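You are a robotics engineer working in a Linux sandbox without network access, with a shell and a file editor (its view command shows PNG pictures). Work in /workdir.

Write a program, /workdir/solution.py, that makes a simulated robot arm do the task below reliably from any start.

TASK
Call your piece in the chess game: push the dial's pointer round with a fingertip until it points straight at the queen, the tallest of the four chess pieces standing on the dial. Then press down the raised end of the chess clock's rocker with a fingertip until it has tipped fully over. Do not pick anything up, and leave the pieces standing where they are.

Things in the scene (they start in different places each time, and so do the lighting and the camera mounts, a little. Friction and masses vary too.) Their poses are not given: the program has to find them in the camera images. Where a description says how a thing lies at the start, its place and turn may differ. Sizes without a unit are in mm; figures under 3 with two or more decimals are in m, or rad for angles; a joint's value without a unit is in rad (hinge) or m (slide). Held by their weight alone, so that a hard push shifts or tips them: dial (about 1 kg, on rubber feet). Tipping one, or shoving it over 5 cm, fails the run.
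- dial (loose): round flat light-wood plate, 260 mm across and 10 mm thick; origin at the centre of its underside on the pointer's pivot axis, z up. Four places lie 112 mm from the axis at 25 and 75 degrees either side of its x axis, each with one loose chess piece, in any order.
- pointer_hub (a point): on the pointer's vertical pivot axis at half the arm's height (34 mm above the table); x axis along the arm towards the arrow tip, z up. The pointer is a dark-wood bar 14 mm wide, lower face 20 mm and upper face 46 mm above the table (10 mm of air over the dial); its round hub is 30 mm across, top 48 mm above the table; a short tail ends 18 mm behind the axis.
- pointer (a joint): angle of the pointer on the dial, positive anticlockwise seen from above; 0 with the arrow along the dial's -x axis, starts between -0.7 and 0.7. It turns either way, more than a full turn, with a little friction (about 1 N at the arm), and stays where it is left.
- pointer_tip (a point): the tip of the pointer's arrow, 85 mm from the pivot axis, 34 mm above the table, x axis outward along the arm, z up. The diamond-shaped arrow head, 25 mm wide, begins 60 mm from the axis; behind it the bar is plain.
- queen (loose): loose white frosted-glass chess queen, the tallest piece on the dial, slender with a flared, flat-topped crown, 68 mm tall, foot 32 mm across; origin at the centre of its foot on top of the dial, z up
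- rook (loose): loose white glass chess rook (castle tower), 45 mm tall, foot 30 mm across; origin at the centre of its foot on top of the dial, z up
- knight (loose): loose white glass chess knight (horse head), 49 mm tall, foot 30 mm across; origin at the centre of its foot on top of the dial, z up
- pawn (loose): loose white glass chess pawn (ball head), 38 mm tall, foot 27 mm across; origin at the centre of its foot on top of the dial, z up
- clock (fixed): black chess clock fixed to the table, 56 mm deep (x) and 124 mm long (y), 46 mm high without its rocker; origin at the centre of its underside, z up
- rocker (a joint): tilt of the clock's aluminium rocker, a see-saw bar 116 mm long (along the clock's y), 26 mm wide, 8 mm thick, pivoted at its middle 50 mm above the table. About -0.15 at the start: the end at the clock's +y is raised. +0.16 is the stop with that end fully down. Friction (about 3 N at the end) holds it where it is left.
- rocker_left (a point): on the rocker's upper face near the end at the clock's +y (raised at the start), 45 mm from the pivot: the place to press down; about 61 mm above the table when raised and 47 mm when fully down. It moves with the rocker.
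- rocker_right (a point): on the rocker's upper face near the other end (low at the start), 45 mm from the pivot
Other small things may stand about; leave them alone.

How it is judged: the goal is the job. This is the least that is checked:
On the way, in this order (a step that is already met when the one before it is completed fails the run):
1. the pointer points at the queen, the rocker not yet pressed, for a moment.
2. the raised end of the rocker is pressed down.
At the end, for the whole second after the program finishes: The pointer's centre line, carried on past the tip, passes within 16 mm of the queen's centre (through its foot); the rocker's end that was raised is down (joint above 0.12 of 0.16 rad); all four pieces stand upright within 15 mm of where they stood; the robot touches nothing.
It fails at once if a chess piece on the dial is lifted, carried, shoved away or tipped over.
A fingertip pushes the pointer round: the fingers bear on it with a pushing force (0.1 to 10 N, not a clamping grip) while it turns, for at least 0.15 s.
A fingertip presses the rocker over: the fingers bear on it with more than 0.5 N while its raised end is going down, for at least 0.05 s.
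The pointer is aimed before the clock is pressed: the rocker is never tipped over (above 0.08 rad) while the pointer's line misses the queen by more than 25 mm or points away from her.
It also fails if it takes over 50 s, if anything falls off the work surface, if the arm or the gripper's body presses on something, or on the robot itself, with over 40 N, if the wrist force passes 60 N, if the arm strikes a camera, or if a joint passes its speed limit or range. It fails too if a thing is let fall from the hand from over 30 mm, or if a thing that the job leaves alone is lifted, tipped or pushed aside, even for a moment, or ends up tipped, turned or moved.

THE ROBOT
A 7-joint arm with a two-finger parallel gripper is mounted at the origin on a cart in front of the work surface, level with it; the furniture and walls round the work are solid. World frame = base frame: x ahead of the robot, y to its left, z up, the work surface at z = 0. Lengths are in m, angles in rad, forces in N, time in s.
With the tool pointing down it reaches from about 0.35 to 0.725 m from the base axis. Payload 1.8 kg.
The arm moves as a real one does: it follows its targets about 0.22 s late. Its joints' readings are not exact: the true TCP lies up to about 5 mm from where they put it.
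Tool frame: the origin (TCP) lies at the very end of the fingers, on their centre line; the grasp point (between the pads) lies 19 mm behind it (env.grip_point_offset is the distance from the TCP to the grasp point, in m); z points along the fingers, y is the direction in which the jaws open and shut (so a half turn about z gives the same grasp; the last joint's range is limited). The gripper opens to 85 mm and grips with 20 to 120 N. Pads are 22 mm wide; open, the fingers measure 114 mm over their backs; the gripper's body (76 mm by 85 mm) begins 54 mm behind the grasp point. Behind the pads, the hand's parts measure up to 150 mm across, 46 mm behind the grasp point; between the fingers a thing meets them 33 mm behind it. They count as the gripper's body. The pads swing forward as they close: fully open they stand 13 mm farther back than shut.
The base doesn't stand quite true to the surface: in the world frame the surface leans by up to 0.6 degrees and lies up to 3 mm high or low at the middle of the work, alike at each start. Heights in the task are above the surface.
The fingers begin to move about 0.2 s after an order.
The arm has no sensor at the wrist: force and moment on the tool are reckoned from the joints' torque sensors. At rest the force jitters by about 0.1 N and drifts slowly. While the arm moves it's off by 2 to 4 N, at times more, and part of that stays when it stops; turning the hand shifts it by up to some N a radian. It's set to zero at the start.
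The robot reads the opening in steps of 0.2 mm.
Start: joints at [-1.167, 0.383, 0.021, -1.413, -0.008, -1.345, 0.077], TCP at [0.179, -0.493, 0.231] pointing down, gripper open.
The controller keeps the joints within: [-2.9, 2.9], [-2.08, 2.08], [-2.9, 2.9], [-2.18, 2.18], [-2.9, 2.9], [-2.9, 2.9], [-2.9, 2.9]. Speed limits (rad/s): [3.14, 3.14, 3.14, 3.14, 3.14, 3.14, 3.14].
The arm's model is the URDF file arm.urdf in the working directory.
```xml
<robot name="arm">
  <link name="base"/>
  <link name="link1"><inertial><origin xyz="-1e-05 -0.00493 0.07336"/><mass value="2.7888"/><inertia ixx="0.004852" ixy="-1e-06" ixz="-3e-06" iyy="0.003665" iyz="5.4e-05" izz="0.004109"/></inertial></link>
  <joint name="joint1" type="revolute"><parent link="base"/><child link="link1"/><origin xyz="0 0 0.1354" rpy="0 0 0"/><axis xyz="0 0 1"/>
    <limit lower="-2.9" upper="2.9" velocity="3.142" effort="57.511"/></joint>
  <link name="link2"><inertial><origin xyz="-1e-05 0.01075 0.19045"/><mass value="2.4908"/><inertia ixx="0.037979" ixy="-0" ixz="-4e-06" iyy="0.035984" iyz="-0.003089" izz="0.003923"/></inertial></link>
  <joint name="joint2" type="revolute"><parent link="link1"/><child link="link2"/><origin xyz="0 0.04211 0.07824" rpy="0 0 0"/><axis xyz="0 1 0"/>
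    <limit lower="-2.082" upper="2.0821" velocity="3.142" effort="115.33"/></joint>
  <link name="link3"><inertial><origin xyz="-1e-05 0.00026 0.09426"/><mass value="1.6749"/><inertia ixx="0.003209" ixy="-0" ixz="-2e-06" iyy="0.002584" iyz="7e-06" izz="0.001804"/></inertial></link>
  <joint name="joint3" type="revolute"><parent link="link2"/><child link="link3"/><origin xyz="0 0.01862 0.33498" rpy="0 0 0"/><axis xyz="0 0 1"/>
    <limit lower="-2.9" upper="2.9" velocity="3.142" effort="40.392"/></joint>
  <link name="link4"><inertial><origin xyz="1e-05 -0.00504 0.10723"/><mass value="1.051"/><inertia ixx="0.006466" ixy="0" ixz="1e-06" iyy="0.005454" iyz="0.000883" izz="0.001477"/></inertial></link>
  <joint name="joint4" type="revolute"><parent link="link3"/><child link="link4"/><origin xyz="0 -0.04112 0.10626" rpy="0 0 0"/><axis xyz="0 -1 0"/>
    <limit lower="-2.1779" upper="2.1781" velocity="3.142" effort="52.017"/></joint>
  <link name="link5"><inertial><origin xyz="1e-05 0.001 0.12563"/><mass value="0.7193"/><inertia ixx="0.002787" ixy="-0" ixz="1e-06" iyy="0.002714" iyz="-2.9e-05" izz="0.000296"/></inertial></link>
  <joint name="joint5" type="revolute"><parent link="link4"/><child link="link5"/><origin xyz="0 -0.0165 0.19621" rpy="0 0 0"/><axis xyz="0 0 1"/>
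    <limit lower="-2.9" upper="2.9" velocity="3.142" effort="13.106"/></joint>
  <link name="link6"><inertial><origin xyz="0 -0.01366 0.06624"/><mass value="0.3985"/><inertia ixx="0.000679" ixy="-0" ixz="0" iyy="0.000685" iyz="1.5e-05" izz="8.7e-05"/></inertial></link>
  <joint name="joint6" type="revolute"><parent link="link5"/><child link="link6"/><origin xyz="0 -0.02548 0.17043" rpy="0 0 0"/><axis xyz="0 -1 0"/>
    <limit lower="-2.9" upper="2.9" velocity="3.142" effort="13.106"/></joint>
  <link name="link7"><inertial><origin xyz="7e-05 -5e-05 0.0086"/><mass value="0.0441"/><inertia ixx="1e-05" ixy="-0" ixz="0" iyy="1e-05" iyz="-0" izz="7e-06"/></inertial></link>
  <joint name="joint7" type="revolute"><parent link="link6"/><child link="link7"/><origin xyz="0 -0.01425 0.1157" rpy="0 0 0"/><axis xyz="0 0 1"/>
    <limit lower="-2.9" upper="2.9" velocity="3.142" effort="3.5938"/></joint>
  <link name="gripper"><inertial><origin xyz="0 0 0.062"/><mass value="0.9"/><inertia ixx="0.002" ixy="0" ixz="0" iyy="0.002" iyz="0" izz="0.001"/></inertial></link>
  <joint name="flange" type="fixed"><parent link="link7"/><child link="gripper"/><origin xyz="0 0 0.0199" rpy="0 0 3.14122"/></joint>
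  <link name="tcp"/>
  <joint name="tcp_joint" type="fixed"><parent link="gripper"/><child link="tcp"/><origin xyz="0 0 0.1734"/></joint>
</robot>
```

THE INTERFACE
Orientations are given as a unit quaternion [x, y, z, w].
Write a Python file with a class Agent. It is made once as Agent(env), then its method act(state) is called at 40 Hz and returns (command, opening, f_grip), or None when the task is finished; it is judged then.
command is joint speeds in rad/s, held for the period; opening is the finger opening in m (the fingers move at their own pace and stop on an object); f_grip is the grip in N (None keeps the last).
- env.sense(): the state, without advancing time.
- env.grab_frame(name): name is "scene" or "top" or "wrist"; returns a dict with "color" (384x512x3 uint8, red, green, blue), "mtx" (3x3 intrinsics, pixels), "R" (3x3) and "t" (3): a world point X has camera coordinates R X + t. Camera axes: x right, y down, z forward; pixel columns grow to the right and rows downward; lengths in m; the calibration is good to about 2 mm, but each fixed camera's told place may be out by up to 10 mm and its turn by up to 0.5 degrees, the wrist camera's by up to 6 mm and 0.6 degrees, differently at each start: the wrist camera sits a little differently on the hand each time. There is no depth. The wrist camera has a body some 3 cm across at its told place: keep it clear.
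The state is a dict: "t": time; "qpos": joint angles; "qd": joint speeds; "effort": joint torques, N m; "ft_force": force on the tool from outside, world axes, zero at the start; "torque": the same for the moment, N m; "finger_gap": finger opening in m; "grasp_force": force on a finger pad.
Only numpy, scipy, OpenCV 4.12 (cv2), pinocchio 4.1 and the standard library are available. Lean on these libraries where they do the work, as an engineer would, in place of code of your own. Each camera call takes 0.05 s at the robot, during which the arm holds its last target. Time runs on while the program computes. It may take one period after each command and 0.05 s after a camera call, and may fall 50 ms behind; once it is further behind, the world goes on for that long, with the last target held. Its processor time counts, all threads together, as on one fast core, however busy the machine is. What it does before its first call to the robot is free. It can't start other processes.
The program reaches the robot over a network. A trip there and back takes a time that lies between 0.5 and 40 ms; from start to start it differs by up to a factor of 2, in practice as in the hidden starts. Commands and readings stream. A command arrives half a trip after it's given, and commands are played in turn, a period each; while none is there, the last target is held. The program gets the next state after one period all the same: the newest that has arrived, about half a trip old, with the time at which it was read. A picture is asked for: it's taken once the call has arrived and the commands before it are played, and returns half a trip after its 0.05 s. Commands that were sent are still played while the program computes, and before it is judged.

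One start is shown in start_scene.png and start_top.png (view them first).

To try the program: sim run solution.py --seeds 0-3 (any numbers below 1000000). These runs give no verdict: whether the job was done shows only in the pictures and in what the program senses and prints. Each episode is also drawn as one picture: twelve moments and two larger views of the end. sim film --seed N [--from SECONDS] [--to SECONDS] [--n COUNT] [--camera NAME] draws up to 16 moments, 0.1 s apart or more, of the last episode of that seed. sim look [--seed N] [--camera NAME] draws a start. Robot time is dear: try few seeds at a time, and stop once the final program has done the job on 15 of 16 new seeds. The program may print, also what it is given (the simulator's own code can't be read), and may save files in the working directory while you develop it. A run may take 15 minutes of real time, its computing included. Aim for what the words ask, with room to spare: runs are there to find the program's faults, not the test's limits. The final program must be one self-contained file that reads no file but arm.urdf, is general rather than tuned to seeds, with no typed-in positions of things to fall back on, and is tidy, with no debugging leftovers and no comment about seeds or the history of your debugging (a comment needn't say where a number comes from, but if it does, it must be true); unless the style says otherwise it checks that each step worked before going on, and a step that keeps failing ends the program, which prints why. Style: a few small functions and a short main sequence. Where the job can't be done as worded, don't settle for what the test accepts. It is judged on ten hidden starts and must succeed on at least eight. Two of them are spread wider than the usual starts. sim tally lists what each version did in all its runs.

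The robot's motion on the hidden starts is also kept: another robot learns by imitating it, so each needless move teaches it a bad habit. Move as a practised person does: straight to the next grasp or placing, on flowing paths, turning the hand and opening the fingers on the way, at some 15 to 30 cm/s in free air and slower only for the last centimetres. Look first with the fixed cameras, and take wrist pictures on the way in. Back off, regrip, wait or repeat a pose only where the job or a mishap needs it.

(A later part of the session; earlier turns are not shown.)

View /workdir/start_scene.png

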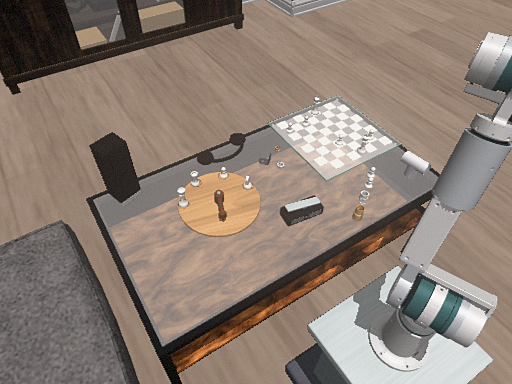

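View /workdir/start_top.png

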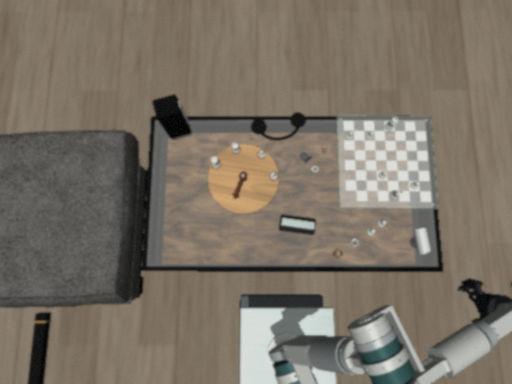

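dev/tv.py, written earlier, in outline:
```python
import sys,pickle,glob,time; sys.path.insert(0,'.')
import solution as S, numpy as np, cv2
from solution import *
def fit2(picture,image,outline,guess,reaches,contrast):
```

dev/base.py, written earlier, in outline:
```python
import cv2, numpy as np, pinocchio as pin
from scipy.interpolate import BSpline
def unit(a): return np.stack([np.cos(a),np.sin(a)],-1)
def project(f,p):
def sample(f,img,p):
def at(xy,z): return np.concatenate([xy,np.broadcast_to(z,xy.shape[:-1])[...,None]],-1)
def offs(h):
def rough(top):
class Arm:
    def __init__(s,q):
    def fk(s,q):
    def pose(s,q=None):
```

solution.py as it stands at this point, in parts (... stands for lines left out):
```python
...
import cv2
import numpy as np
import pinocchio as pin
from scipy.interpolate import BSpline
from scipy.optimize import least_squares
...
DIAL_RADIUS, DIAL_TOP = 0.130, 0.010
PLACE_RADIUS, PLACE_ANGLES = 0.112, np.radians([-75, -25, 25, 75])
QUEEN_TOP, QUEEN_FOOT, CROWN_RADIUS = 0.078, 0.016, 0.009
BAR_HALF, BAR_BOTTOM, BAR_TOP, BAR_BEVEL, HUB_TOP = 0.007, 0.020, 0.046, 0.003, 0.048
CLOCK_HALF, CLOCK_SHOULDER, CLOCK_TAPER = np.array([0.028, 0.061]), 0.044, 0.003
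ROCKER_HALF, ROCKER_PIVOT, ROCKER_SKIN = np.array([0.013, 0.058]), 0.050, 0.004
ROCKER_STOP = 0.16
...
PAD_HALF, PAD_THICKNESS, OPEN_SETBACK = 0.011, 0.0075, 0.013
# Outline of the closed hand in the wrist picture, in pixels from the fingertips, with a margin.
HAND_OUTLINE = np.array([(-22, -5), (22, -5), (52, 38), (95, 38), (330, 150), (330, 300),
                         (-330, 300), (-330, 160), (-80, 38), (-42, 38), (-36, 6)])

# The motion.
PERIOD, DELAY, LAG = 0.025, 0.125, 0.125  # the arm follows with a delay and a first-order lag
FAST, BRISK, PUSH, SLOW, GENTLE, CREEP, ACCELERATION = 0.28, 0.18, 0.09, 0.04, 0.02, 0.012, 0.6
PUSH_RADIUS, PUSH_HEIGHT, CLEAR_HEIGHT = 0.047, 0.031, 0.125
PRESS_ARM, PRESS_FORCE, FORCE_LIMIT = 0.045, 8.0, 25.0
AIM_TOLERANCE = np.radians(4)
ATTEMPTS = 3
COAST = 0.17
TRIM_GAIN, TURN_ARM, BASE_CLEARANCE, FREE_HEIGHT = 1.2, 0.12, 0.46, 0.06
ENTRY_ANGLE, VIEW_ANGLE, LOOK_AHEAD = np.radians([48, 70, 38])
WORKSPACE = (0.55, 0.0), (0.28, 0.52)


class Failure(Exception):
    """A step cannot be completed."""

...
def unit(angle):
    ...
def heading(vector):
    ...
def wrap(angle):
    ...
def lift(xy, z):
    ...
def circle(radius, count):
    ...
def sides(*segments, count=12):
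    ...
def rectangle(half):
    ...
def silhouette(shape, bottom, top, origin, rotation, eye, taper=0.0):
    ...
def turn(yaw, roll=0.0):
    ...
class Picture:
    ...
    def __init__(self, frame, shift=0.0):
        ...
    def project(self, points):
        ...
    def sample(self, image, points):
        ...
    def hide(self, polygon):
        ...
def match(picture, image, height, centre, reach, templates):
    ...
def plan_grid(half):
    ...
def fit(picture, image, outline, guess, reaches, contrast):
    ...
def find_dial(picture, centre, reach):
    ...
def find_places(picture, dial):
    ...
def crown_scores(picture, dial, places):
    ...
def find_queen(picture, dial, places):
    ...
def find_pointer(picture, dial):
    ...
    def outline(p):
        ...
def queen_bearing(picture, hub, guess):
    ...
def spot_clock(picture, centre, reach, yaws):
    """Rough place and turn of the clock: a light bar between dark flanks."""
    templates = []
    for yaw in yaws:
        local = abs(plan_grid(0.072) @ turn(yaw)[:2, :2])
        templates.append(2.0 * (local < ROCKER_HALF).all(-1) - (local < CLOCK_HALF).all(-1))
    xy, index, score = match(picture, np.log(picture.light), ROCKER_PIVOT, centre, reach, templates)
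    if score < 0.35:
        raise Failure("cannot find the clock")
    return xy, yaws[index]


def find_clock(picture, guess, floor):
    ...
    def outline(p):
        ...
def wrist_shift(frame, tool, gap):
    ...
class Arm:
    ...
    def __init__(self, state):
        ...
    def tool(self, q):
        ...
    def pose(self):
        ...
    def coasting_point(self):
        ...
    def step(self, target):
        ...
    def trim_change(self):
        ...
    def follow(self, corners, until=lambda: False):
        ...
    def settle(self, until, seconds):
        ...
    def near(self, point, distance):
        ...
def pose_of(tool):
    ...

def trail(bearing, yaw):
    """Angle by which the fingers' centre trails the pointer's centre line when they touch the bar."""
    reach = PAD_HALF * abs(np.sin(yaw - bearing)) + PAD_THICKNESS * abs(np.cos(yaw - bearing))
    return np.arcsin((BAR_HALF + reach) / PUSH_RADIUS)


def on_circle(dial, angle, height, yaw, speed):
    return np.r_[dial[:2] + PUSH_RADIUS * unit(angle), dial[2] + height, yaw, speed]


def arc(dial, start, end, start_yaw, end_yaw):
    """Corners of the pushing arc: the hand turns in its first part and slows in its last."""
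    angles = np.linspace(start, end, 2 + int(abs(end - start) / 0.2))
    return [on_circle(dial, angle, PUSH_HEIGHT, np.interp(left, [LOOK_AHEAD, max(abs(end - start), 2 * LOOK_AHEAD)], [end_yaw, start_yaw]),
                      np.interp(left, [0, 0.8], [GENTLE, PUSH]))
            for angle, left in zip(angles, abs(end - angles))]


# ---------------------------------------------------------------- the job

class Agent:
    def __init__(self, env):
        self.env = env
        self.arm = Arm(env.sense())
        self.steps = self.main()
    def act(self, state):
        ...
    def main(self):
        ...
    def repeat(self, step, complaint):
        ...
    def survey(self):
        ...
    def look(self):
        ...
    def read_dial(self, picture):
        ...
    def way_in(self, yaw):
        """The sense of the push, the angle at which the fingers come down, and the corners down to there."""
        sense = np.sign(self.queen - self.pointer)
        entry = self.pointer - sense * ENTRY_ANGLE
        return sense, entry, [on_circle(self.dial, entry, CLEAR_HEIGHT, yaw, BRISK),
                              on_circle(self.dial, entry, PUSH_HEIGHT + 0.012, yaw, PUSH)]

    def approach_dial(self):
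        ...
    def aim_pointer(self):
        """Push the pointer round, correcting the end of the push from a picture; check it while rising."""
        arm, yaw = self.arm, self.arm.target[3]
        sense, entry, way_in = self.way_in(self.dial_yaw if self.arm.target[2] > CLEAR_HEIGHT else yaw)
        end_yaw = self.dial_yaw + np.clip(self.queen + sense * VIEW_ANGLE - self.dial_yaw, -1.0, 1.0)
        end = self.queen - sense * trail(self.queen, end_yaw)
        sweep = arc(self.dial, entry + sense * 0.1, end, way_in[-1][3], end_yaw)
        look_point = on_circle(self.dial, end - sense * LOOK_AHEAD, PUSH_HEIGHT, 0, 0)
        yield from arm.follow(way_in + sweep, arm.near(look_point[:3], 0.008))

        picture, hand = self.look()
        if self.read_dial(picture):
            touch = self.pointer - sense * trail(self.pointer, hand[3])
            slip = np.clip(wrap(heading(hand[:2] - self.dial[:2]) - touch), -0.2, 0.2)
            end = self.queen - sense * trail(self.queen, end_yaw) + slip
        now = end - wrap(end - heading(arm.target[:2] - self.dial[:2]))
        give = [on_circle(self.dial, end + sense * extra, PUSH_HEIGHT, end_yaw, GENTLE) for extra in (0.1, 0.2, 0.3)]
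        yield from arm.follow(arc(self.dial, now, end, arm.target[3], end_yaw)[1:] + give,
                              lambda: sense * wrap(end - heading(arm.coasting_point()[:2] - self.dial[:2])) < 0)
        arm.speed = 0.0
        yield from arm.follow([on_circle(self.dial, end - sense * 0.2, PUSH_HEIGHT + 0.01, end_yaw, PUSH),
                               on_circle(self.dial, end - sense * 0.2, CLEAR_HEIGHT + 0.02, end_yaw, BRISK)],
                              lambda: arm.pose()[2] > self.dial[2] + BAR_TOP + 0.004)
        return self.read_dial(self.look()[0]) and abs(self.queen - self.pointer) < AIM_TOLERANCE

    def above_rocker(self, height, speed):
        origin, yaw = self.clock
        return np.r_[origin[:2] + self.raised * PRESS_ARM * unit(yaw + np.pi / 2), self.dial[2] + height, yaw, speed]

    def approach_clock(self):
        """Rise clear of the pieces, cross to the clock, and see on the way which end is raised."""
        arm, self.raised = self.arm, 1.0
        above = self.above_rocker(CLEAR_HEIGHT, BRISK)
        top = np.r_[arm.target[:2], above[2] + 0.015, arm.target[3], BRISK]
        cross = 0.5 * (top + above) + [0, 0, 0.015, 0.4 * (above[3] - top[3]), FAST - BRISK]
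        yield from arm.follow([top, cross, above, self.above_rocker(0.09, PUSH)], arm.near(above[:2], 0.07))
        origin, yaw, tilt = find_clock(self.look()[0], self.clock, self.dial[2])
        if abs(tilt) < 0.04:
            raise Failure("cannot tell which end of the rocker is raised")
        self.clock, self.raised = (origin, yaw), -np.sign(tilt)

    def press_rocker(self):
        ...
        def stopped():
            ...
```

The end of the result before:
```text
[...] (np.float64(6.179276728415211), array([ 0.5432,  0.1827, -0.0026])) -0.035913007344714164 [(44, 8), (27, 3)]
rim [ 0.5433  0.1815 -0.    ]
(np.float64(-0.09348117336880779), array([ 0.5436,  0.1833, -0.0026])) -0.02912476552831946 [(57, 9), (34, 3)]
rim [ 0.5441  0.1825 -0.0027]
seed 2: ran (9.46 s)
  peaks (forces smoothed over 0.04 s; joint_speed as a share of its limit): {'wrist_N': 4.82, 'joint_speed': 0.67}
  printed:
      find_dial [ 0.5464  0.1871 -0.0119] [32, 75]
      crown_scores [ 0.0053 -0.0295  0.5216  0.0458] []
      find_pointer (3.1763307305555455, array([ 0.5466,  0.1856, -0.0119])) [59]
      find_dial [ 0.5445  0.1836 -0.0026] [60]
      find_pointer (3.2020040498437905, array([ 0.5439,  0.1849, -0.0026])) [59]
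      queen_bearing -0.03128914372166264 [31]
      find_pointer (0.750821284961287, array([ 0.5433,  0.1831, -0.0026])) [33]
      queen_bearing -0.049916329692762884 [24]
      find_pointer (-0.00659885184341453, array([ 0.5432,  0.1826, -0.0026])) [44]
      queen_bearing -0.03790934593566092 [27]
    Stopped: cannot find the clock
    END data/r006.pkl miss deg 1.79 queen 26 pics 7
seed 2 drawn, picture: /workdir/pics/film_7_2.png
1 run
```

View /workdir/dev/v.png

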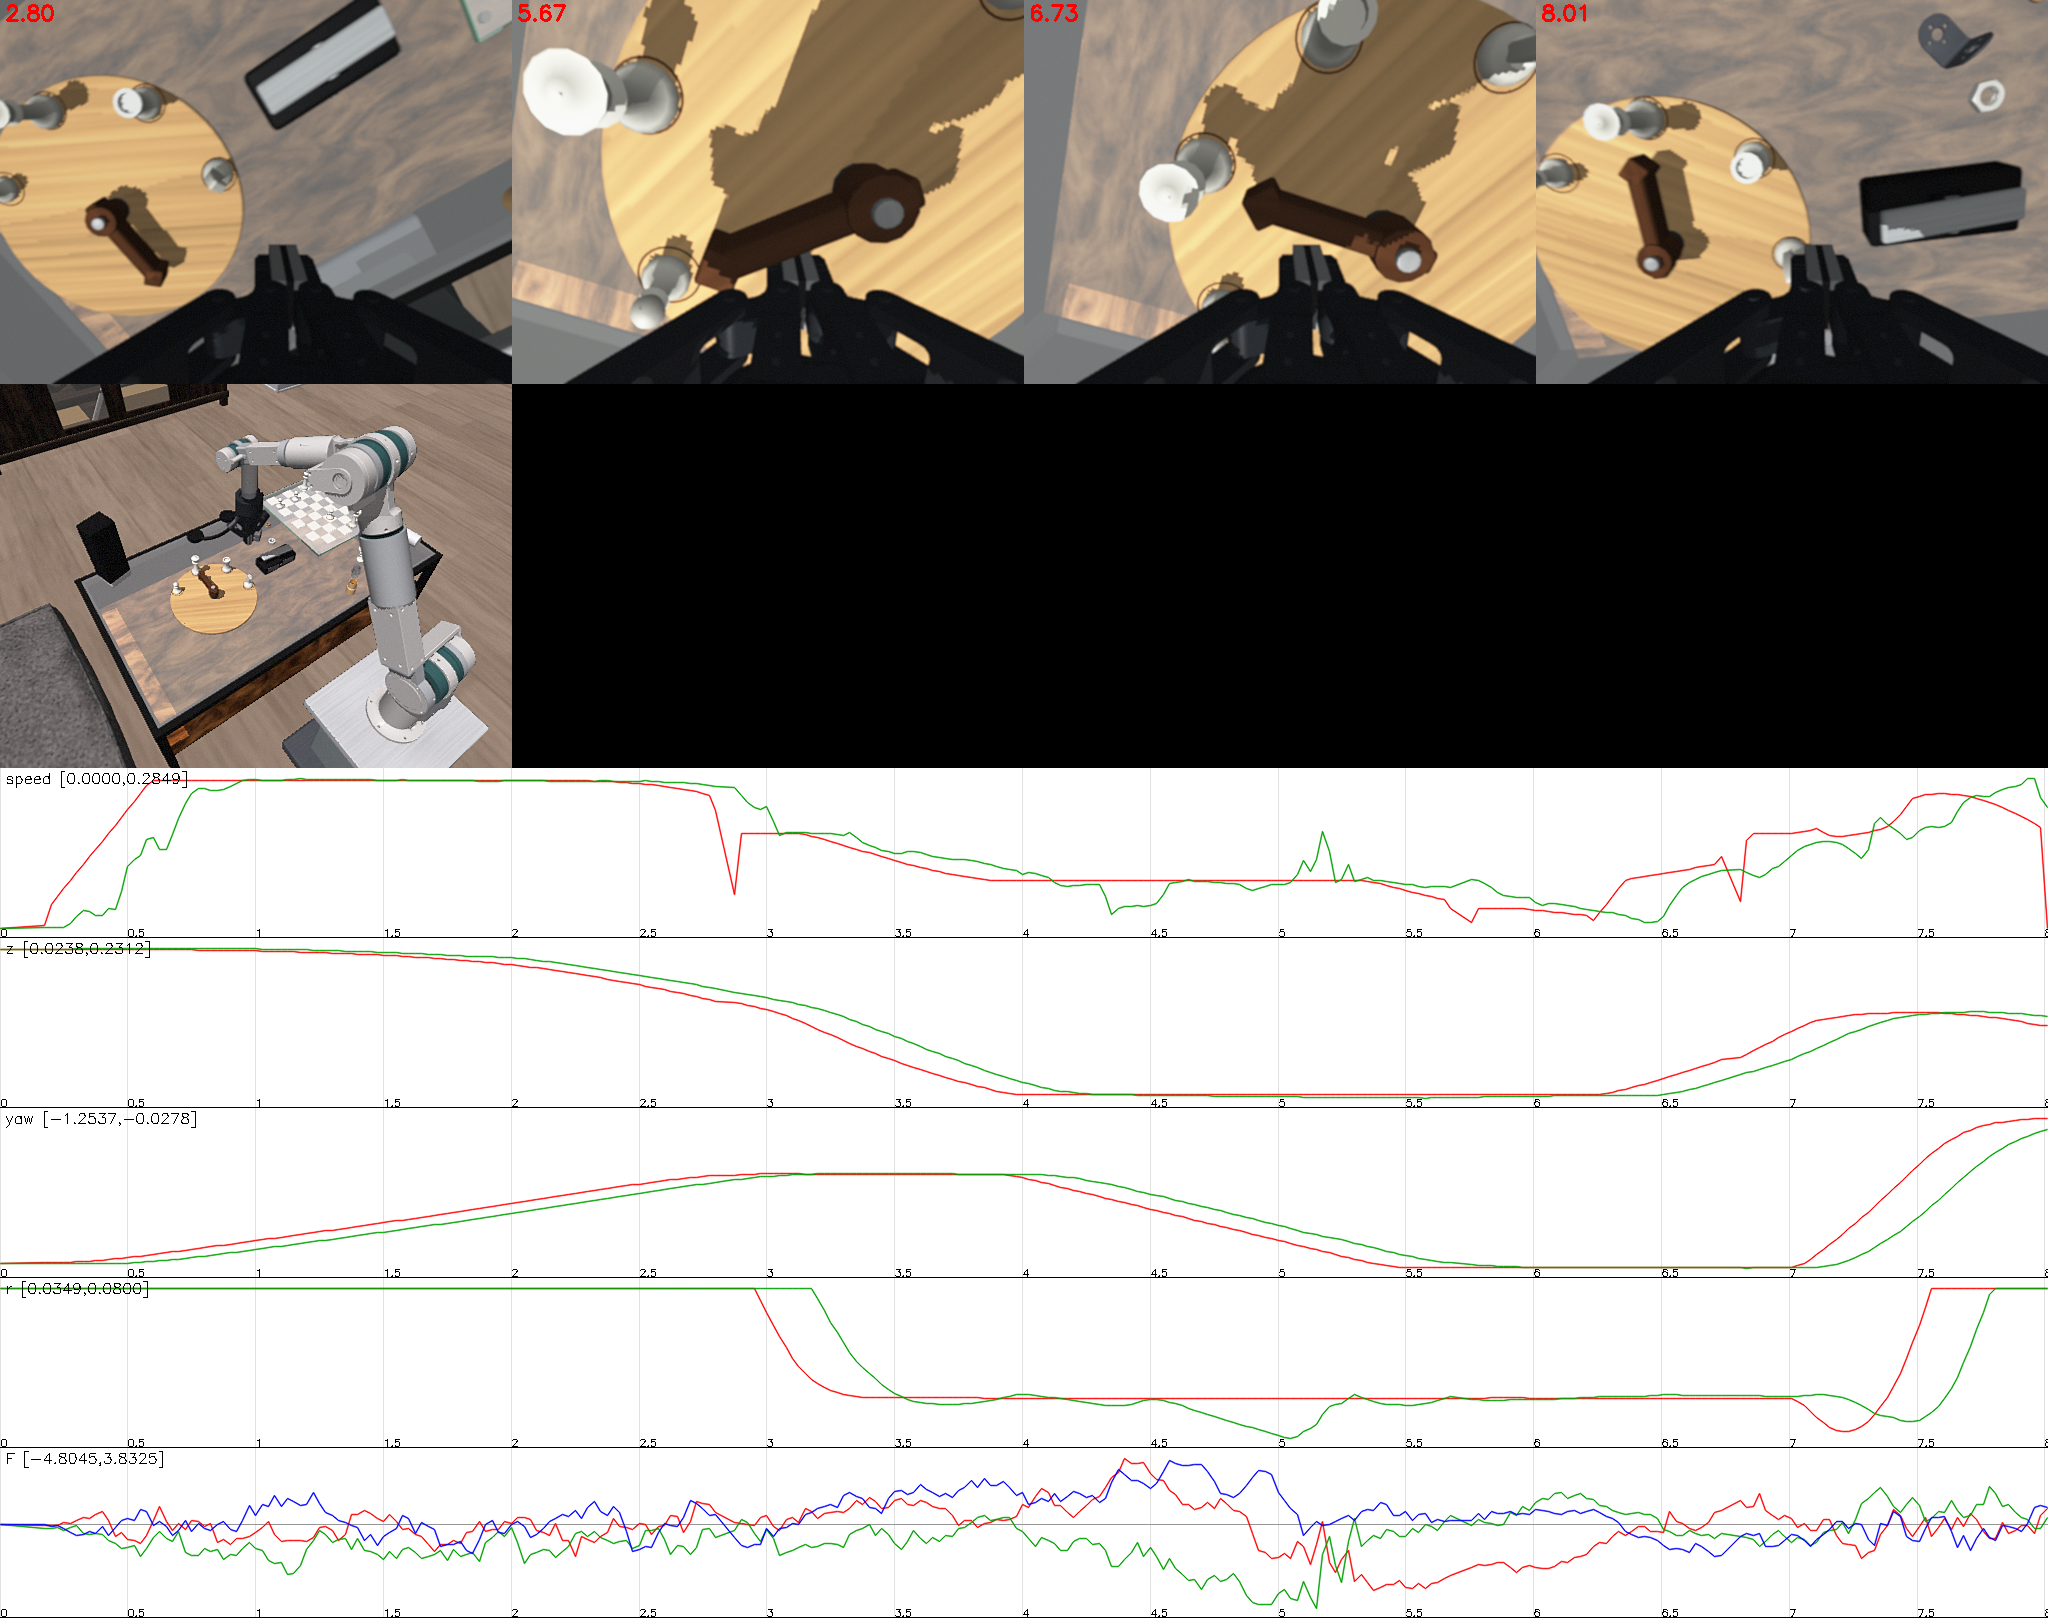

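```bash
cd /workdir; cat > dev/t9.py <<'E'
import sys; sys.path.insert(0,'dev')
from tv import *
import base
L=pickle.load(open(sys.argv[1],'rb')); E=L['end']; pics=[p[1] for p in L['pics']]
a=base.Arm(L['log'][0][0]['qpos']); tic=pin.SE3(pics[2]['R'],pics[2]['t'])*a.fk(a.q); T=[]
_m=S.match
def m(p,im,h,c,r,t):
    o=_m(p,im,h,c,r,t); print(o)
    pl=p.sample(im,lift(c+plan_grid(.108),h)); T.append(cv2.resize(np.nan_to_num((pl-2)*70).clip(0,255).astype(np.uint8),(440,440),interpolation=0)); return o
S.match=m
for i in (3,6):
    fr=pics[i]
    w=Picture(fr,E['shift']); tool=pin.SE3(fr['R'],fr['t']).inverse()*tic; w.hide(w.project(tool.act(np.array([PAD_HALF,0,0])))+HAND_OUTLINE)
    try: print(E['clock'],find_clock(w,E['clock'],E['dial'][2]),SUP)
    except Failure as e: print(e)
cv2.imwrite('dev/v.png',np.hstack(T))
E
python dev/t9.py data/r006.pkl
```

View /workdir/dev/v.png

```text
(array([ 0.558, -0.056]), np.int64(0), np.float32(0.8180436))
(array([ 0.562, -0.056]), np.float64(0.0)) (array([ 0.5565, -0.0561, -0.0026]), np.float64(0.010816260268665282), np.float64(-0.1142251756301681)) [(53, 10)]
(array([ 0.558, -0.06 ]), np.int64(0), np.float32(0.300983))
cannot find the clock
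```

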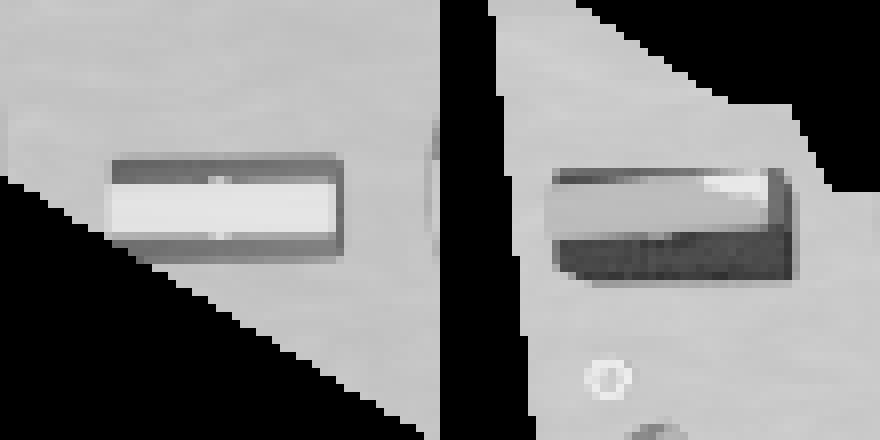

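```bash
cd /workdir; python - <<'E'
s=open('solution.py').read()
a=s.index('    templates = []\n'); b=s.index('    xy, index, score = match')
s=s[:a]+'''    grid = plan_grid(0.076)
    slant = (centre + grid - picture.eye[:2]) / (picture.eye[2] - ROCKER_PIVOT)

    def covers(half, height, yaw):
        return (abs((grid + slant * (ROCKER_PIVOT - height)) @ turn(yaw)[:2, :2]) < half).all(-1)

    templates = [np.where(covers(ROCKER_HALF, ROCKER_PIVOT + ROCKER_SKIN, yaw), 0.6,
                          -1.0 * (covers(CLOCK_HALF, 0, yaw) | covers(CLOCK_HALF - CLOCK_TAPER, CLOCK_SHOULDER, yaw)))
                 for yaw in yaws]
'''+s[b:]
s=s.replace("self.dial[2] + height, yaw, speed]\n\n    def approach_clock","self.dial[2] + height, yaw + PRESS_YAW, speed]\n\n    def approach_clock")
s=s.replace("COAST = 0.17\n","COAST, PRESS_YAW, ENTRY_RADIUS = 0.19, -0.4, 0.055\n").replace("arm.near(above[:2], 0.07)","arm.near(above[:2], 0.065)")
s=s.replace("PUSH_RADIUS, PUSH_HEIGHT, CLEAR_HEIGHT = 0.047, 0.031, 0.125","PUSH_RADIUS, PUSH_HEIGHT, CLEAR_HEIGHT = 0.047, 0.032, 0.125")
a=s.index('def on_circle'); b=s.index('# ---------------------------------------------------------------- the job')
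s=s[:a]+'''def on_circle(dial, angle, height, yaw, speed, radius=PUSH_RADIUS):
    return np.r_[dial[:2] + radius * unit(angle), dial[2] + height, yaw, speed]


def arc(dial, start, end, start_yaw, end_yaw, start_radius=PUSH_RADIUS):
    """Corners of a push. At first the hand turns, and spirals in as the fingers roll along the bar;
    towards the end it slows."""
    corners, span = [], abs(end - start)
    for angle in np.linspace(start, end, 2 + int(span / 0.2)):
        left = abs(end - angle)
        early = np.clip((left - LOOK_AHEAD) / max(span - LOOK_AHEAD, 0.3), 0, 1)
        corners.append(on_circle(dial, angle, PUSH_HEIGHT, end_yaw + early * (start_yaw - end_yaw),
                                 np.interp(left, [0, 0.8], [GENTLE, PUSH]),
                                 PUSH_RADIUS + early * (start_radius - PUSH_RADIUS)))
    return corners


'''+s[b:]
s=s.replace("CLEAR_HEIGHT, yaw, BRISK),\n","CLEAR_HEIGHT, yaw, BRISK, ENTRY_RADIUS),\n").replace("PUSH_HEIGHT + 0.012, yaw, PUSH)]","PUSH_HEIGHT + 0.012, yaw, PUSH, ENTRY_RADIUS)]").replace("way_in[-1][3], end_yaw)","way_in[-1][3], end_yaw, ENTRY_RADIUS)").replace("[48, 70, 38]","[42, 70, 36]")
s=s.replace("yield from arm.follow(way_in + sweep, arm.near(look_point[:3], 0.008))","yield from arm.follow(way_in + sweep, arm.near(look_point[:3], 0.012))").replace("end - sense * LOOK_AHEAD, PUSH_HEIGHT, 0, 0)","end - sense * (LOOK_AHEAD - 0.1), PUSH_HEIGHT, 0, 0)")
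open('solution.py','w').write(s)
E
python dev/t9.py data/r006.pkl
cat > dev/tl.py <<'E'
import sys; sys.path.insert(0,'dev')
from tv import *
st,fr=pickle.load(open('data/p000.pkl','rb')); st,f1=pickle.load(open('data/p001.pkl','rb'))
_m=S.match; SC=[]
def m(*a):
    o=_m(*a); SC.append(round(float(o[2]),2)); return o
S.match=m; T=[]
for f in sorted(glob.glob('looks/*_top.png')):
    top=dict(fr['top'],color=cv2.imread(f)[...,::-1]); sc=dict(fr['scene'],color=cv2.imread(f.replace('top','scene'))[...,::-1].copy())
    try:
        c=spot_clock(Picture(top),*WORKSPACE,np.radians(np.arange(-90,90,7.5))); p=Picture(sc); d=find_dial(p,*WORKSPACE); pl=find_places(p,d); cs=crown_scores(p,d,pl); pt=find_pointer(p,d)
        print(f[6:9],c[0],round(np.degrees(c[1])),d,round(np.degrees(pl.mean())),np.sort(cs).round(2),round(wrap(pt[0]-pl.mean()-np.pi),2),[s for s,_ in SUP],SC)
        u=p.project(d+lift(PLACE_RADIUS*unit(pl[cs.argmax()]),QUEEN_TOP)); cv2.circle(sc['color'],tuple(int(round(x)) for x in u),8,(255,0,0),1)
        DRAW.append(p.project(d+lift(PLACE_RADIUS*unit(pl),.01))); T.append(tile(sc,(200,190),pad=22,gamma=1))
    except Failure as e: print(f,e,SC)
    SC.clear()
while len(T)%10: T.append(T[0]*0)
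cv2.imwrite('dev/v.png',np.vstack([np.hstack(T[i:i+10]) for i in range(0,len(T),10)]))
E
python dev/tl.py
```

View /workdir/dev/v.png

```text
(array([ 0.558, -0.056]), np.int64(0), np.float32(0.902479))
(array([ 0.562, -0.056]), np.float64(0.0)) (array([ 0.5565, -0.0561, -0.0026]), np.float64(0.010816260268665282), np.float64(-0.1142251756301681)) [(53, 11)]
(array([ 0.558, -0.06 ]), np.int64(0), np.float32(0.719075))
(array([ 0.562, -0.056]), np.float64(0.0)) (array([ 0.5549, -0.0575, -0.0026]), np.float64(-0.013362250873941868), np.float64(-0.17753676487595088)) [(53, 11), (43, 10)]
100 [ 0.442 -0.004] 7 [ 0.5577  0.2275 -0.0069] -29 [-0.03  0.    0.03  0.61] -0.12 [74, 60] [0.77, 0.9]
101 [ 0.478 -0.064] 0 [ 0.6496  0.1985 -0.0259] 7 [-0.02  0.    0.1   2.01] -0.61 [79, 60] [0.83, 0.88]
102 [0.438 0.036] 22 [ 0.63    0.2473 -0.026 ] -13 [-0.04 -0.   -0.    0.41] 0.15 [75, 60] [0.81, 0.88]
103 [ 0.378 -0.056] -7 [ 0.5737  0.1087 -0.0271] 23 [-0.05 -0.01  0.    0.68] 0.47 [79, 60] [0.77, 0.86]
104 [0.514 0.012] -7 [ 0.5903  0.2714 -0.038 ] -23 [-0.    0.    0.    0.64] 0.25 [73, 60] [0.85, 0.85]
105 [ 0.486 -0.072] 7 [ 0.5369  0.201  -0.0208] 1 [-0.01  0.01  0.04  0.46] 0.54 [77, 29] [0.78, 0.86]
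106 [0.474 0.032] 30 [ 0.6376  0.2623 -0.0072] 1 [-0.03 -0.02 -0.    0.6 ] -0.12 [78, 60] [0.83, 0.87]
107 [ 0.534 -0.08 ] -7 [ 0.5549  0.2034 -0.0236] 19 [-0.08 -0.02  0.01  0.67] 0.01 [81, 60] [0.8, 0.82]
108 [0.554 0.   ] 7 [ 0.5337  0.3309 -0.0158] -10 [-0.04 -0.03  0.    0.46] -0.53 [80, 60] [0.85, 0.88]
109 [ 0.37  -0.104] -15 [ 0.5235  0.1862 -0.0109] -11 [-0.01  0.    0.05  0.59] 0.36 [81, 60] [0.74, 0.89]
110 [ 0.39 -0.06] 15 [ 0.6058  0.1305 -0.0012] 1 [-0.09 -0.02  0.    0.75] -0.07 [76, 56] [0.84, 0.82]
111 [ 0.394 -0.164] -7 [ 0.5385  0.0762 -0.0135] 13 [0.   0.02 0.04 0.41] 0.53 [79, 52] [0.77, 0.83]
112 [ 0.546 -0.048] 0 [ 0.5573  0.242  -0.0226] -32 [-0.05 -0.01  0.13  0.62] -0.39 [74, 36] [0.83, 0.86]
113 [ 0.382 -0.14 ] -30 [ 0.5625  0.0701 -0.0483] 8 [0.   0.03 0.08 0.6 ] 0.65 [78, 54] [0.77, 0.8]
114 [ 0.378 -0.144] -22 [0.644  0.1886 0.007 ] 14 [-0.36  0.    0.08  0.71] -0.02 [81, 53] [0.79, 0.86]
115 [ 0.378 -0.156] -38 [ 0.6097  0.1701 -0.0306] 21 [-0.01 -0.01 -0.    0.48] 0.56 [81, 37] [0.77, 0.82]
116 [ 0.486 -0.068] -15 [ 0.5638  0.2769 -0.0081] 32 [-0.08  0.    0.03  0.69] -0.45 [80, 60] [0.8, 0.86]
Traceback (most recent call last):
  File "/workdir/dev/tl.py", line 12, in <module>
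    print(f[6:9],c[0],round(np.degrees(c[1])),d,round(np.degrees(pl.mean())),np.sort(cs).round(2),round(wrap(pt[0]-pl.mean()-np.pi),2),[s for s,_ in SUP],SC)
                                                                                                             ~~^^^
TypeError: 'NoneType' object is not subscriptable
```

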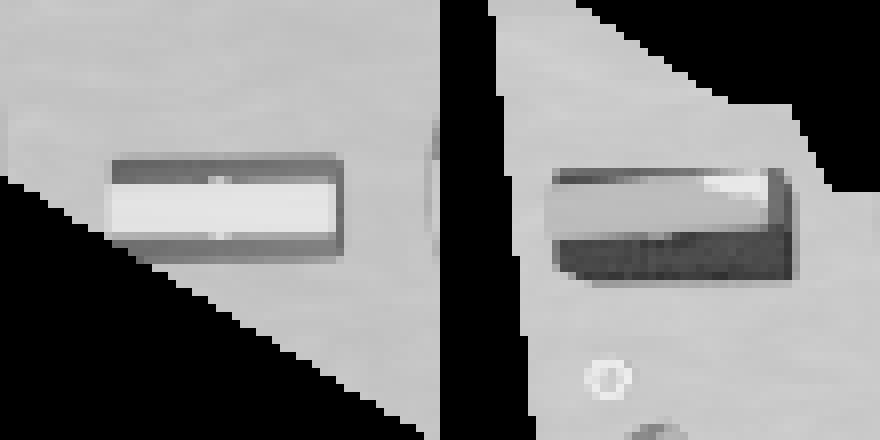

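```bash
cd /workdir; sed -i 's/pt=find_pointer(p,d)/pt=find_pointer(p,d) or (np.nan,)/' dev/tl.py; python dev/tl.py | tail -43
```

View /workdir/dev/v.png

```text
117 [ 0.518 -0.04 ] 0 [ 0.5252  0.2239 -0.0499] -12 [-0.12 -0.05  0.01  0.4 ] nan [77, 0] [0.85, 0.81]
118 [0.49  0.028] 7 [ 0.6602  0.2537 -0.0195] -19 [-0.17 -0.    0.15  0.6 ] 0.07 [78, 58] [0.83, 0.89]
119 [ 0.434 -0.056] 7 [ 0.5571  0.1376 -0.0487] -26 [-0.01  0.01  0.02  0.58] 0.2 [75, 60] [0.78, 0.81]
120 [ 0.398 -0.12 ] 7 [ 0.5826  0.1303 -0.0414] 11 [-0.02 -0.   -0.    0.59] -0.14 [80, 60] [0.72, 0.85]
121 [0.442 0.02 ] 15 [ 0.5117  0.2593 -0.0144] 6 [-0.06 -0.03 -0.01  0.48] 0.42 [80, 57] [0.81, 0.87]
122 [ 0.422 -0.048] -7 [ 0.6016  0.1662 -0.0404] -17 [-0.04 -0.    0.    0.63] -0.21 [75, 60] [0.81, 0.86]
123 [ 0.506 -0.08 ] -7 [ 0.5336  0.1804 -0.0398] -19 [-0.    0.    0.03  0.48] -0.03 [73, 60] [0.8, 0.84]
124 [ 0.394 -0.02 ] 15 [ 0.5714  0.364  -0.0009] 18 [-0.02 -0.01  0.01  0.48] -0.16 [76, 60] [0.82, 0.87]
125 [ 0.514 -0.068] 15 [ 0.5926  0.2004 -0.0191] -21 [-0.02 -0.01 -0.    0.43] -0.68 [75, 29] [0.82, 0.89]
126 [ 0.526 -0.048] 7 [ 0.6359  0.1911 -0.0457] 35 [-0.03 -0.02  0.34  0.68] 0.53 [78, 50] [0.83, 0.84]
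127 [ 0.398 -0.14 ] 0 [ 0.5306  0.0878 -0.0287] 28 [-0.01  0.01  0.07  0.44] nan [77, 16] [0.83, 0.83]
128 [ 0.506 -0.032] 15 [ 0.5107  0.2385 -0.0301] -7 [-0.16 -0.02 -0.01  0.55] 0.04 [79, 60] [0.84, 0.88]
129 [ 0.406 -0.12 ] -45 [ 0.5948  0.1512 -0.0174] 29 [-0.02 -0.    0.02  0.51] 0.56 [77, 60] [0.81, 0.87]
130 [ 0.442 -0.04 ] 7 [ 0.6205  0.154  -0.0336] -7 [-0.62 -0.02  0.01  0.54] 0.54 [81, 27] [0.74, 0.87]
131 [ 0.486 -0.08 ] -7 [ 0.66    0.2595 -0.0186] -24 [0.   0.05 0.16 1.11] 0.18 [76, 60] [0.83, 0.88]
132 [ 0.434 -0.052] -7 [ 0.593   0.2226 -0.0203] 27 [-0.    0.08  0.11  0.44] -0.41 [78, 60] [0.74, 0.87]
133 [0.482 0.044] -15 [ 0.5954  0.3134 -0.0329] 6 [-0.11 -0.01 -0.01  0.52] -0.32 [79, 60] [0.81, 0.86]
134 [ 0.39  -0.192] -7 [ 0.513   0.166  -0.0156] 22 [-0.02 -0.01  0.    0.61] -0.04 [82, 60] [0.76, 0.88]
135 [ 0.49  -0.068] -15 [ 0.5789  0.198  -0.0108] 37 [-0.    0.05  0.05  0.44] -0.45 [76, 52] [0.82, 0.85]
136 [ 0.458 -0.076] 0 [ 0.6343  0.1812 -0.0166] -8 [-0.84 -0.04  0.04  0.74] -0.53 [76, 60] [0.78, 0.88]
137 [ 0.398 -0.16 ] -22 [ 0.6492  0.1955 -0.0126] 9 [-0.32 -0.   -0.    0.57] -0.09 [78, 60] [0.79, 0.88]
138 [ 0.434 -0.032] 15 [ 0.5543  0.2432 -0.0424] 28 [-0.04 -0.01 -0.    0.47] -0.63 [79, 60] [0.84, 0.84]
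139 [ 0.51  -0.004] 0 [ 0.4932  0.2949 -0.0398] -30 [-0.05 -0.02 -0.01  0.54] -0.28 [75, 59] [0.87, 0.84]
140 [0.51  0.008] 7 [ 0.5334  0.2093 -0.0207] -19 [-0.05 -0.03 -0.03  0.96] 0.5 [70, 47] [0.82, 0.79]
141 [ 0.51  -0.072] 0 [ 0.5747  0.1502 -0.0213] -21 [-0.03 -0.01  0.02  0.46] -0.44 [74, 60] [0.82, 0.84]
142 [ 0.53  -0.056] -15 [ 0.5776  0.2038 -0.0121] 32 [-0.01 -0.01  0.05  0.63] -0.65 [81, 60] [0.82, 0.87]
143 [ 0.506 -0.088] -22 [ 0.5915  0.3141 -0.0155] 13 [-0.05 -0.01 -0.01  0.49] -0.28 [76, 60] [0.84, 0.87]
144 [0.49 0.  ] 15 [ 0.5914  0.2359 -0.0343] -27 [-0.02 -0.    0.01  0.52] -0.54 [75, 59] [0.76, 0.85]
145 [ 0.578 -0.036] 22 [ 0.5132  0.1794 -0.0009] -21 [-0.07 -0.01 -0.01  0.49] -0.5 [75, 60] [0.82, 0.86]
146 [ 0.434 -0.068] 0 [0.6172 0.1495 0.0019] -11 [0.   0.06 0.07 0.48] -0.63 [72, 37] [0.85, 0.84]
147 [0.478 0.032] -15 [ 0.5699  0.2317 -0.0049] 4 [-0.01 -0.01 -0.    0.47] -0.55 [79, 60] [0.79, 0.89]
148 [ 0.438 -0.004] 0 [ 0.6336  0.2994 -0.0006] 12 [-0.02 -0.01 -0.    0.41] 0.73 [74, 34] [0.84, 0.85]
149 [ 0.422 -0.08 ] -15 [ 0.5375  0.2159 -0.0302] 20 [-0.01 -0.01  0.09  0.54] -0.45 [81, 58] [0.8, 0.85]
150 [ 0.534 -0.008] 0 [ 0.6242  0.3245 -0.0255] -10 [-0.01  0.    0.    0.46] 0.44 [74, 51] [0.81, 0.85]
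151 [ 0.466 -0.04 ] 15 [ 0.506   0.2645 -0.0128] 13 [-0.33 -0.01  0.01  0.38] -0.66 [78, 39] [0.76, 0.81]
152 [ 0.39  -0.124] -30 [ 0.5041  0.2315 -0.0317] 3 [-0.01 -0.    0.03  0.59] -0.68 [76, 51] [0.8, 0.86]
153 [ 0.506 -0.06 ] -15 [ 0.5784  0.2754 -0.035 ] 26 [-0.02  0.    0.07  0.59] 0.1 [78, 55] [0.86, 0.86]
154 [0.45  0.052] -22 [ 0.5805  0.3153 -0.0338] -21 [-0.   -0.    0.05  0.45] 0.61 [70, 49] [0.8, 0.81]
155 [ 0.386 -0.092] -22 [ 0.5415  0.3068 -0.0255] 9 [-0.    0.06  0.15  0.58] 0.28 [83, 60] [0.72, 0.88]
156 [ 0.362 -0.156] -30 [ 0.59    0.0913 -0.0291] -28 [-0.04 -0.    0.01  0.41] -0.44 [72, 58] [0.81, 0.83]
157 [0.466 0.012] 22 [0.5061 0.3154 0.0111] -19 [-0.01  0.03  0.04  0.52] 0.0 [74, 60] [0.83, 0.83]
158 [0.478 0.056] 45 [ 0.5972  0.3267 -0.0212] 9 [-0.09 -0.03 -0.    0.57] -0.6 [77, 60] [0.83, 0.87]
159 [ 0.506 -0.088] -22 [ 0.5496  0.1697 -0.0353] -13 [-0.05 -0.02 -0.    0.47] -0.37 [82, 54] [0.83, 0.89]
```

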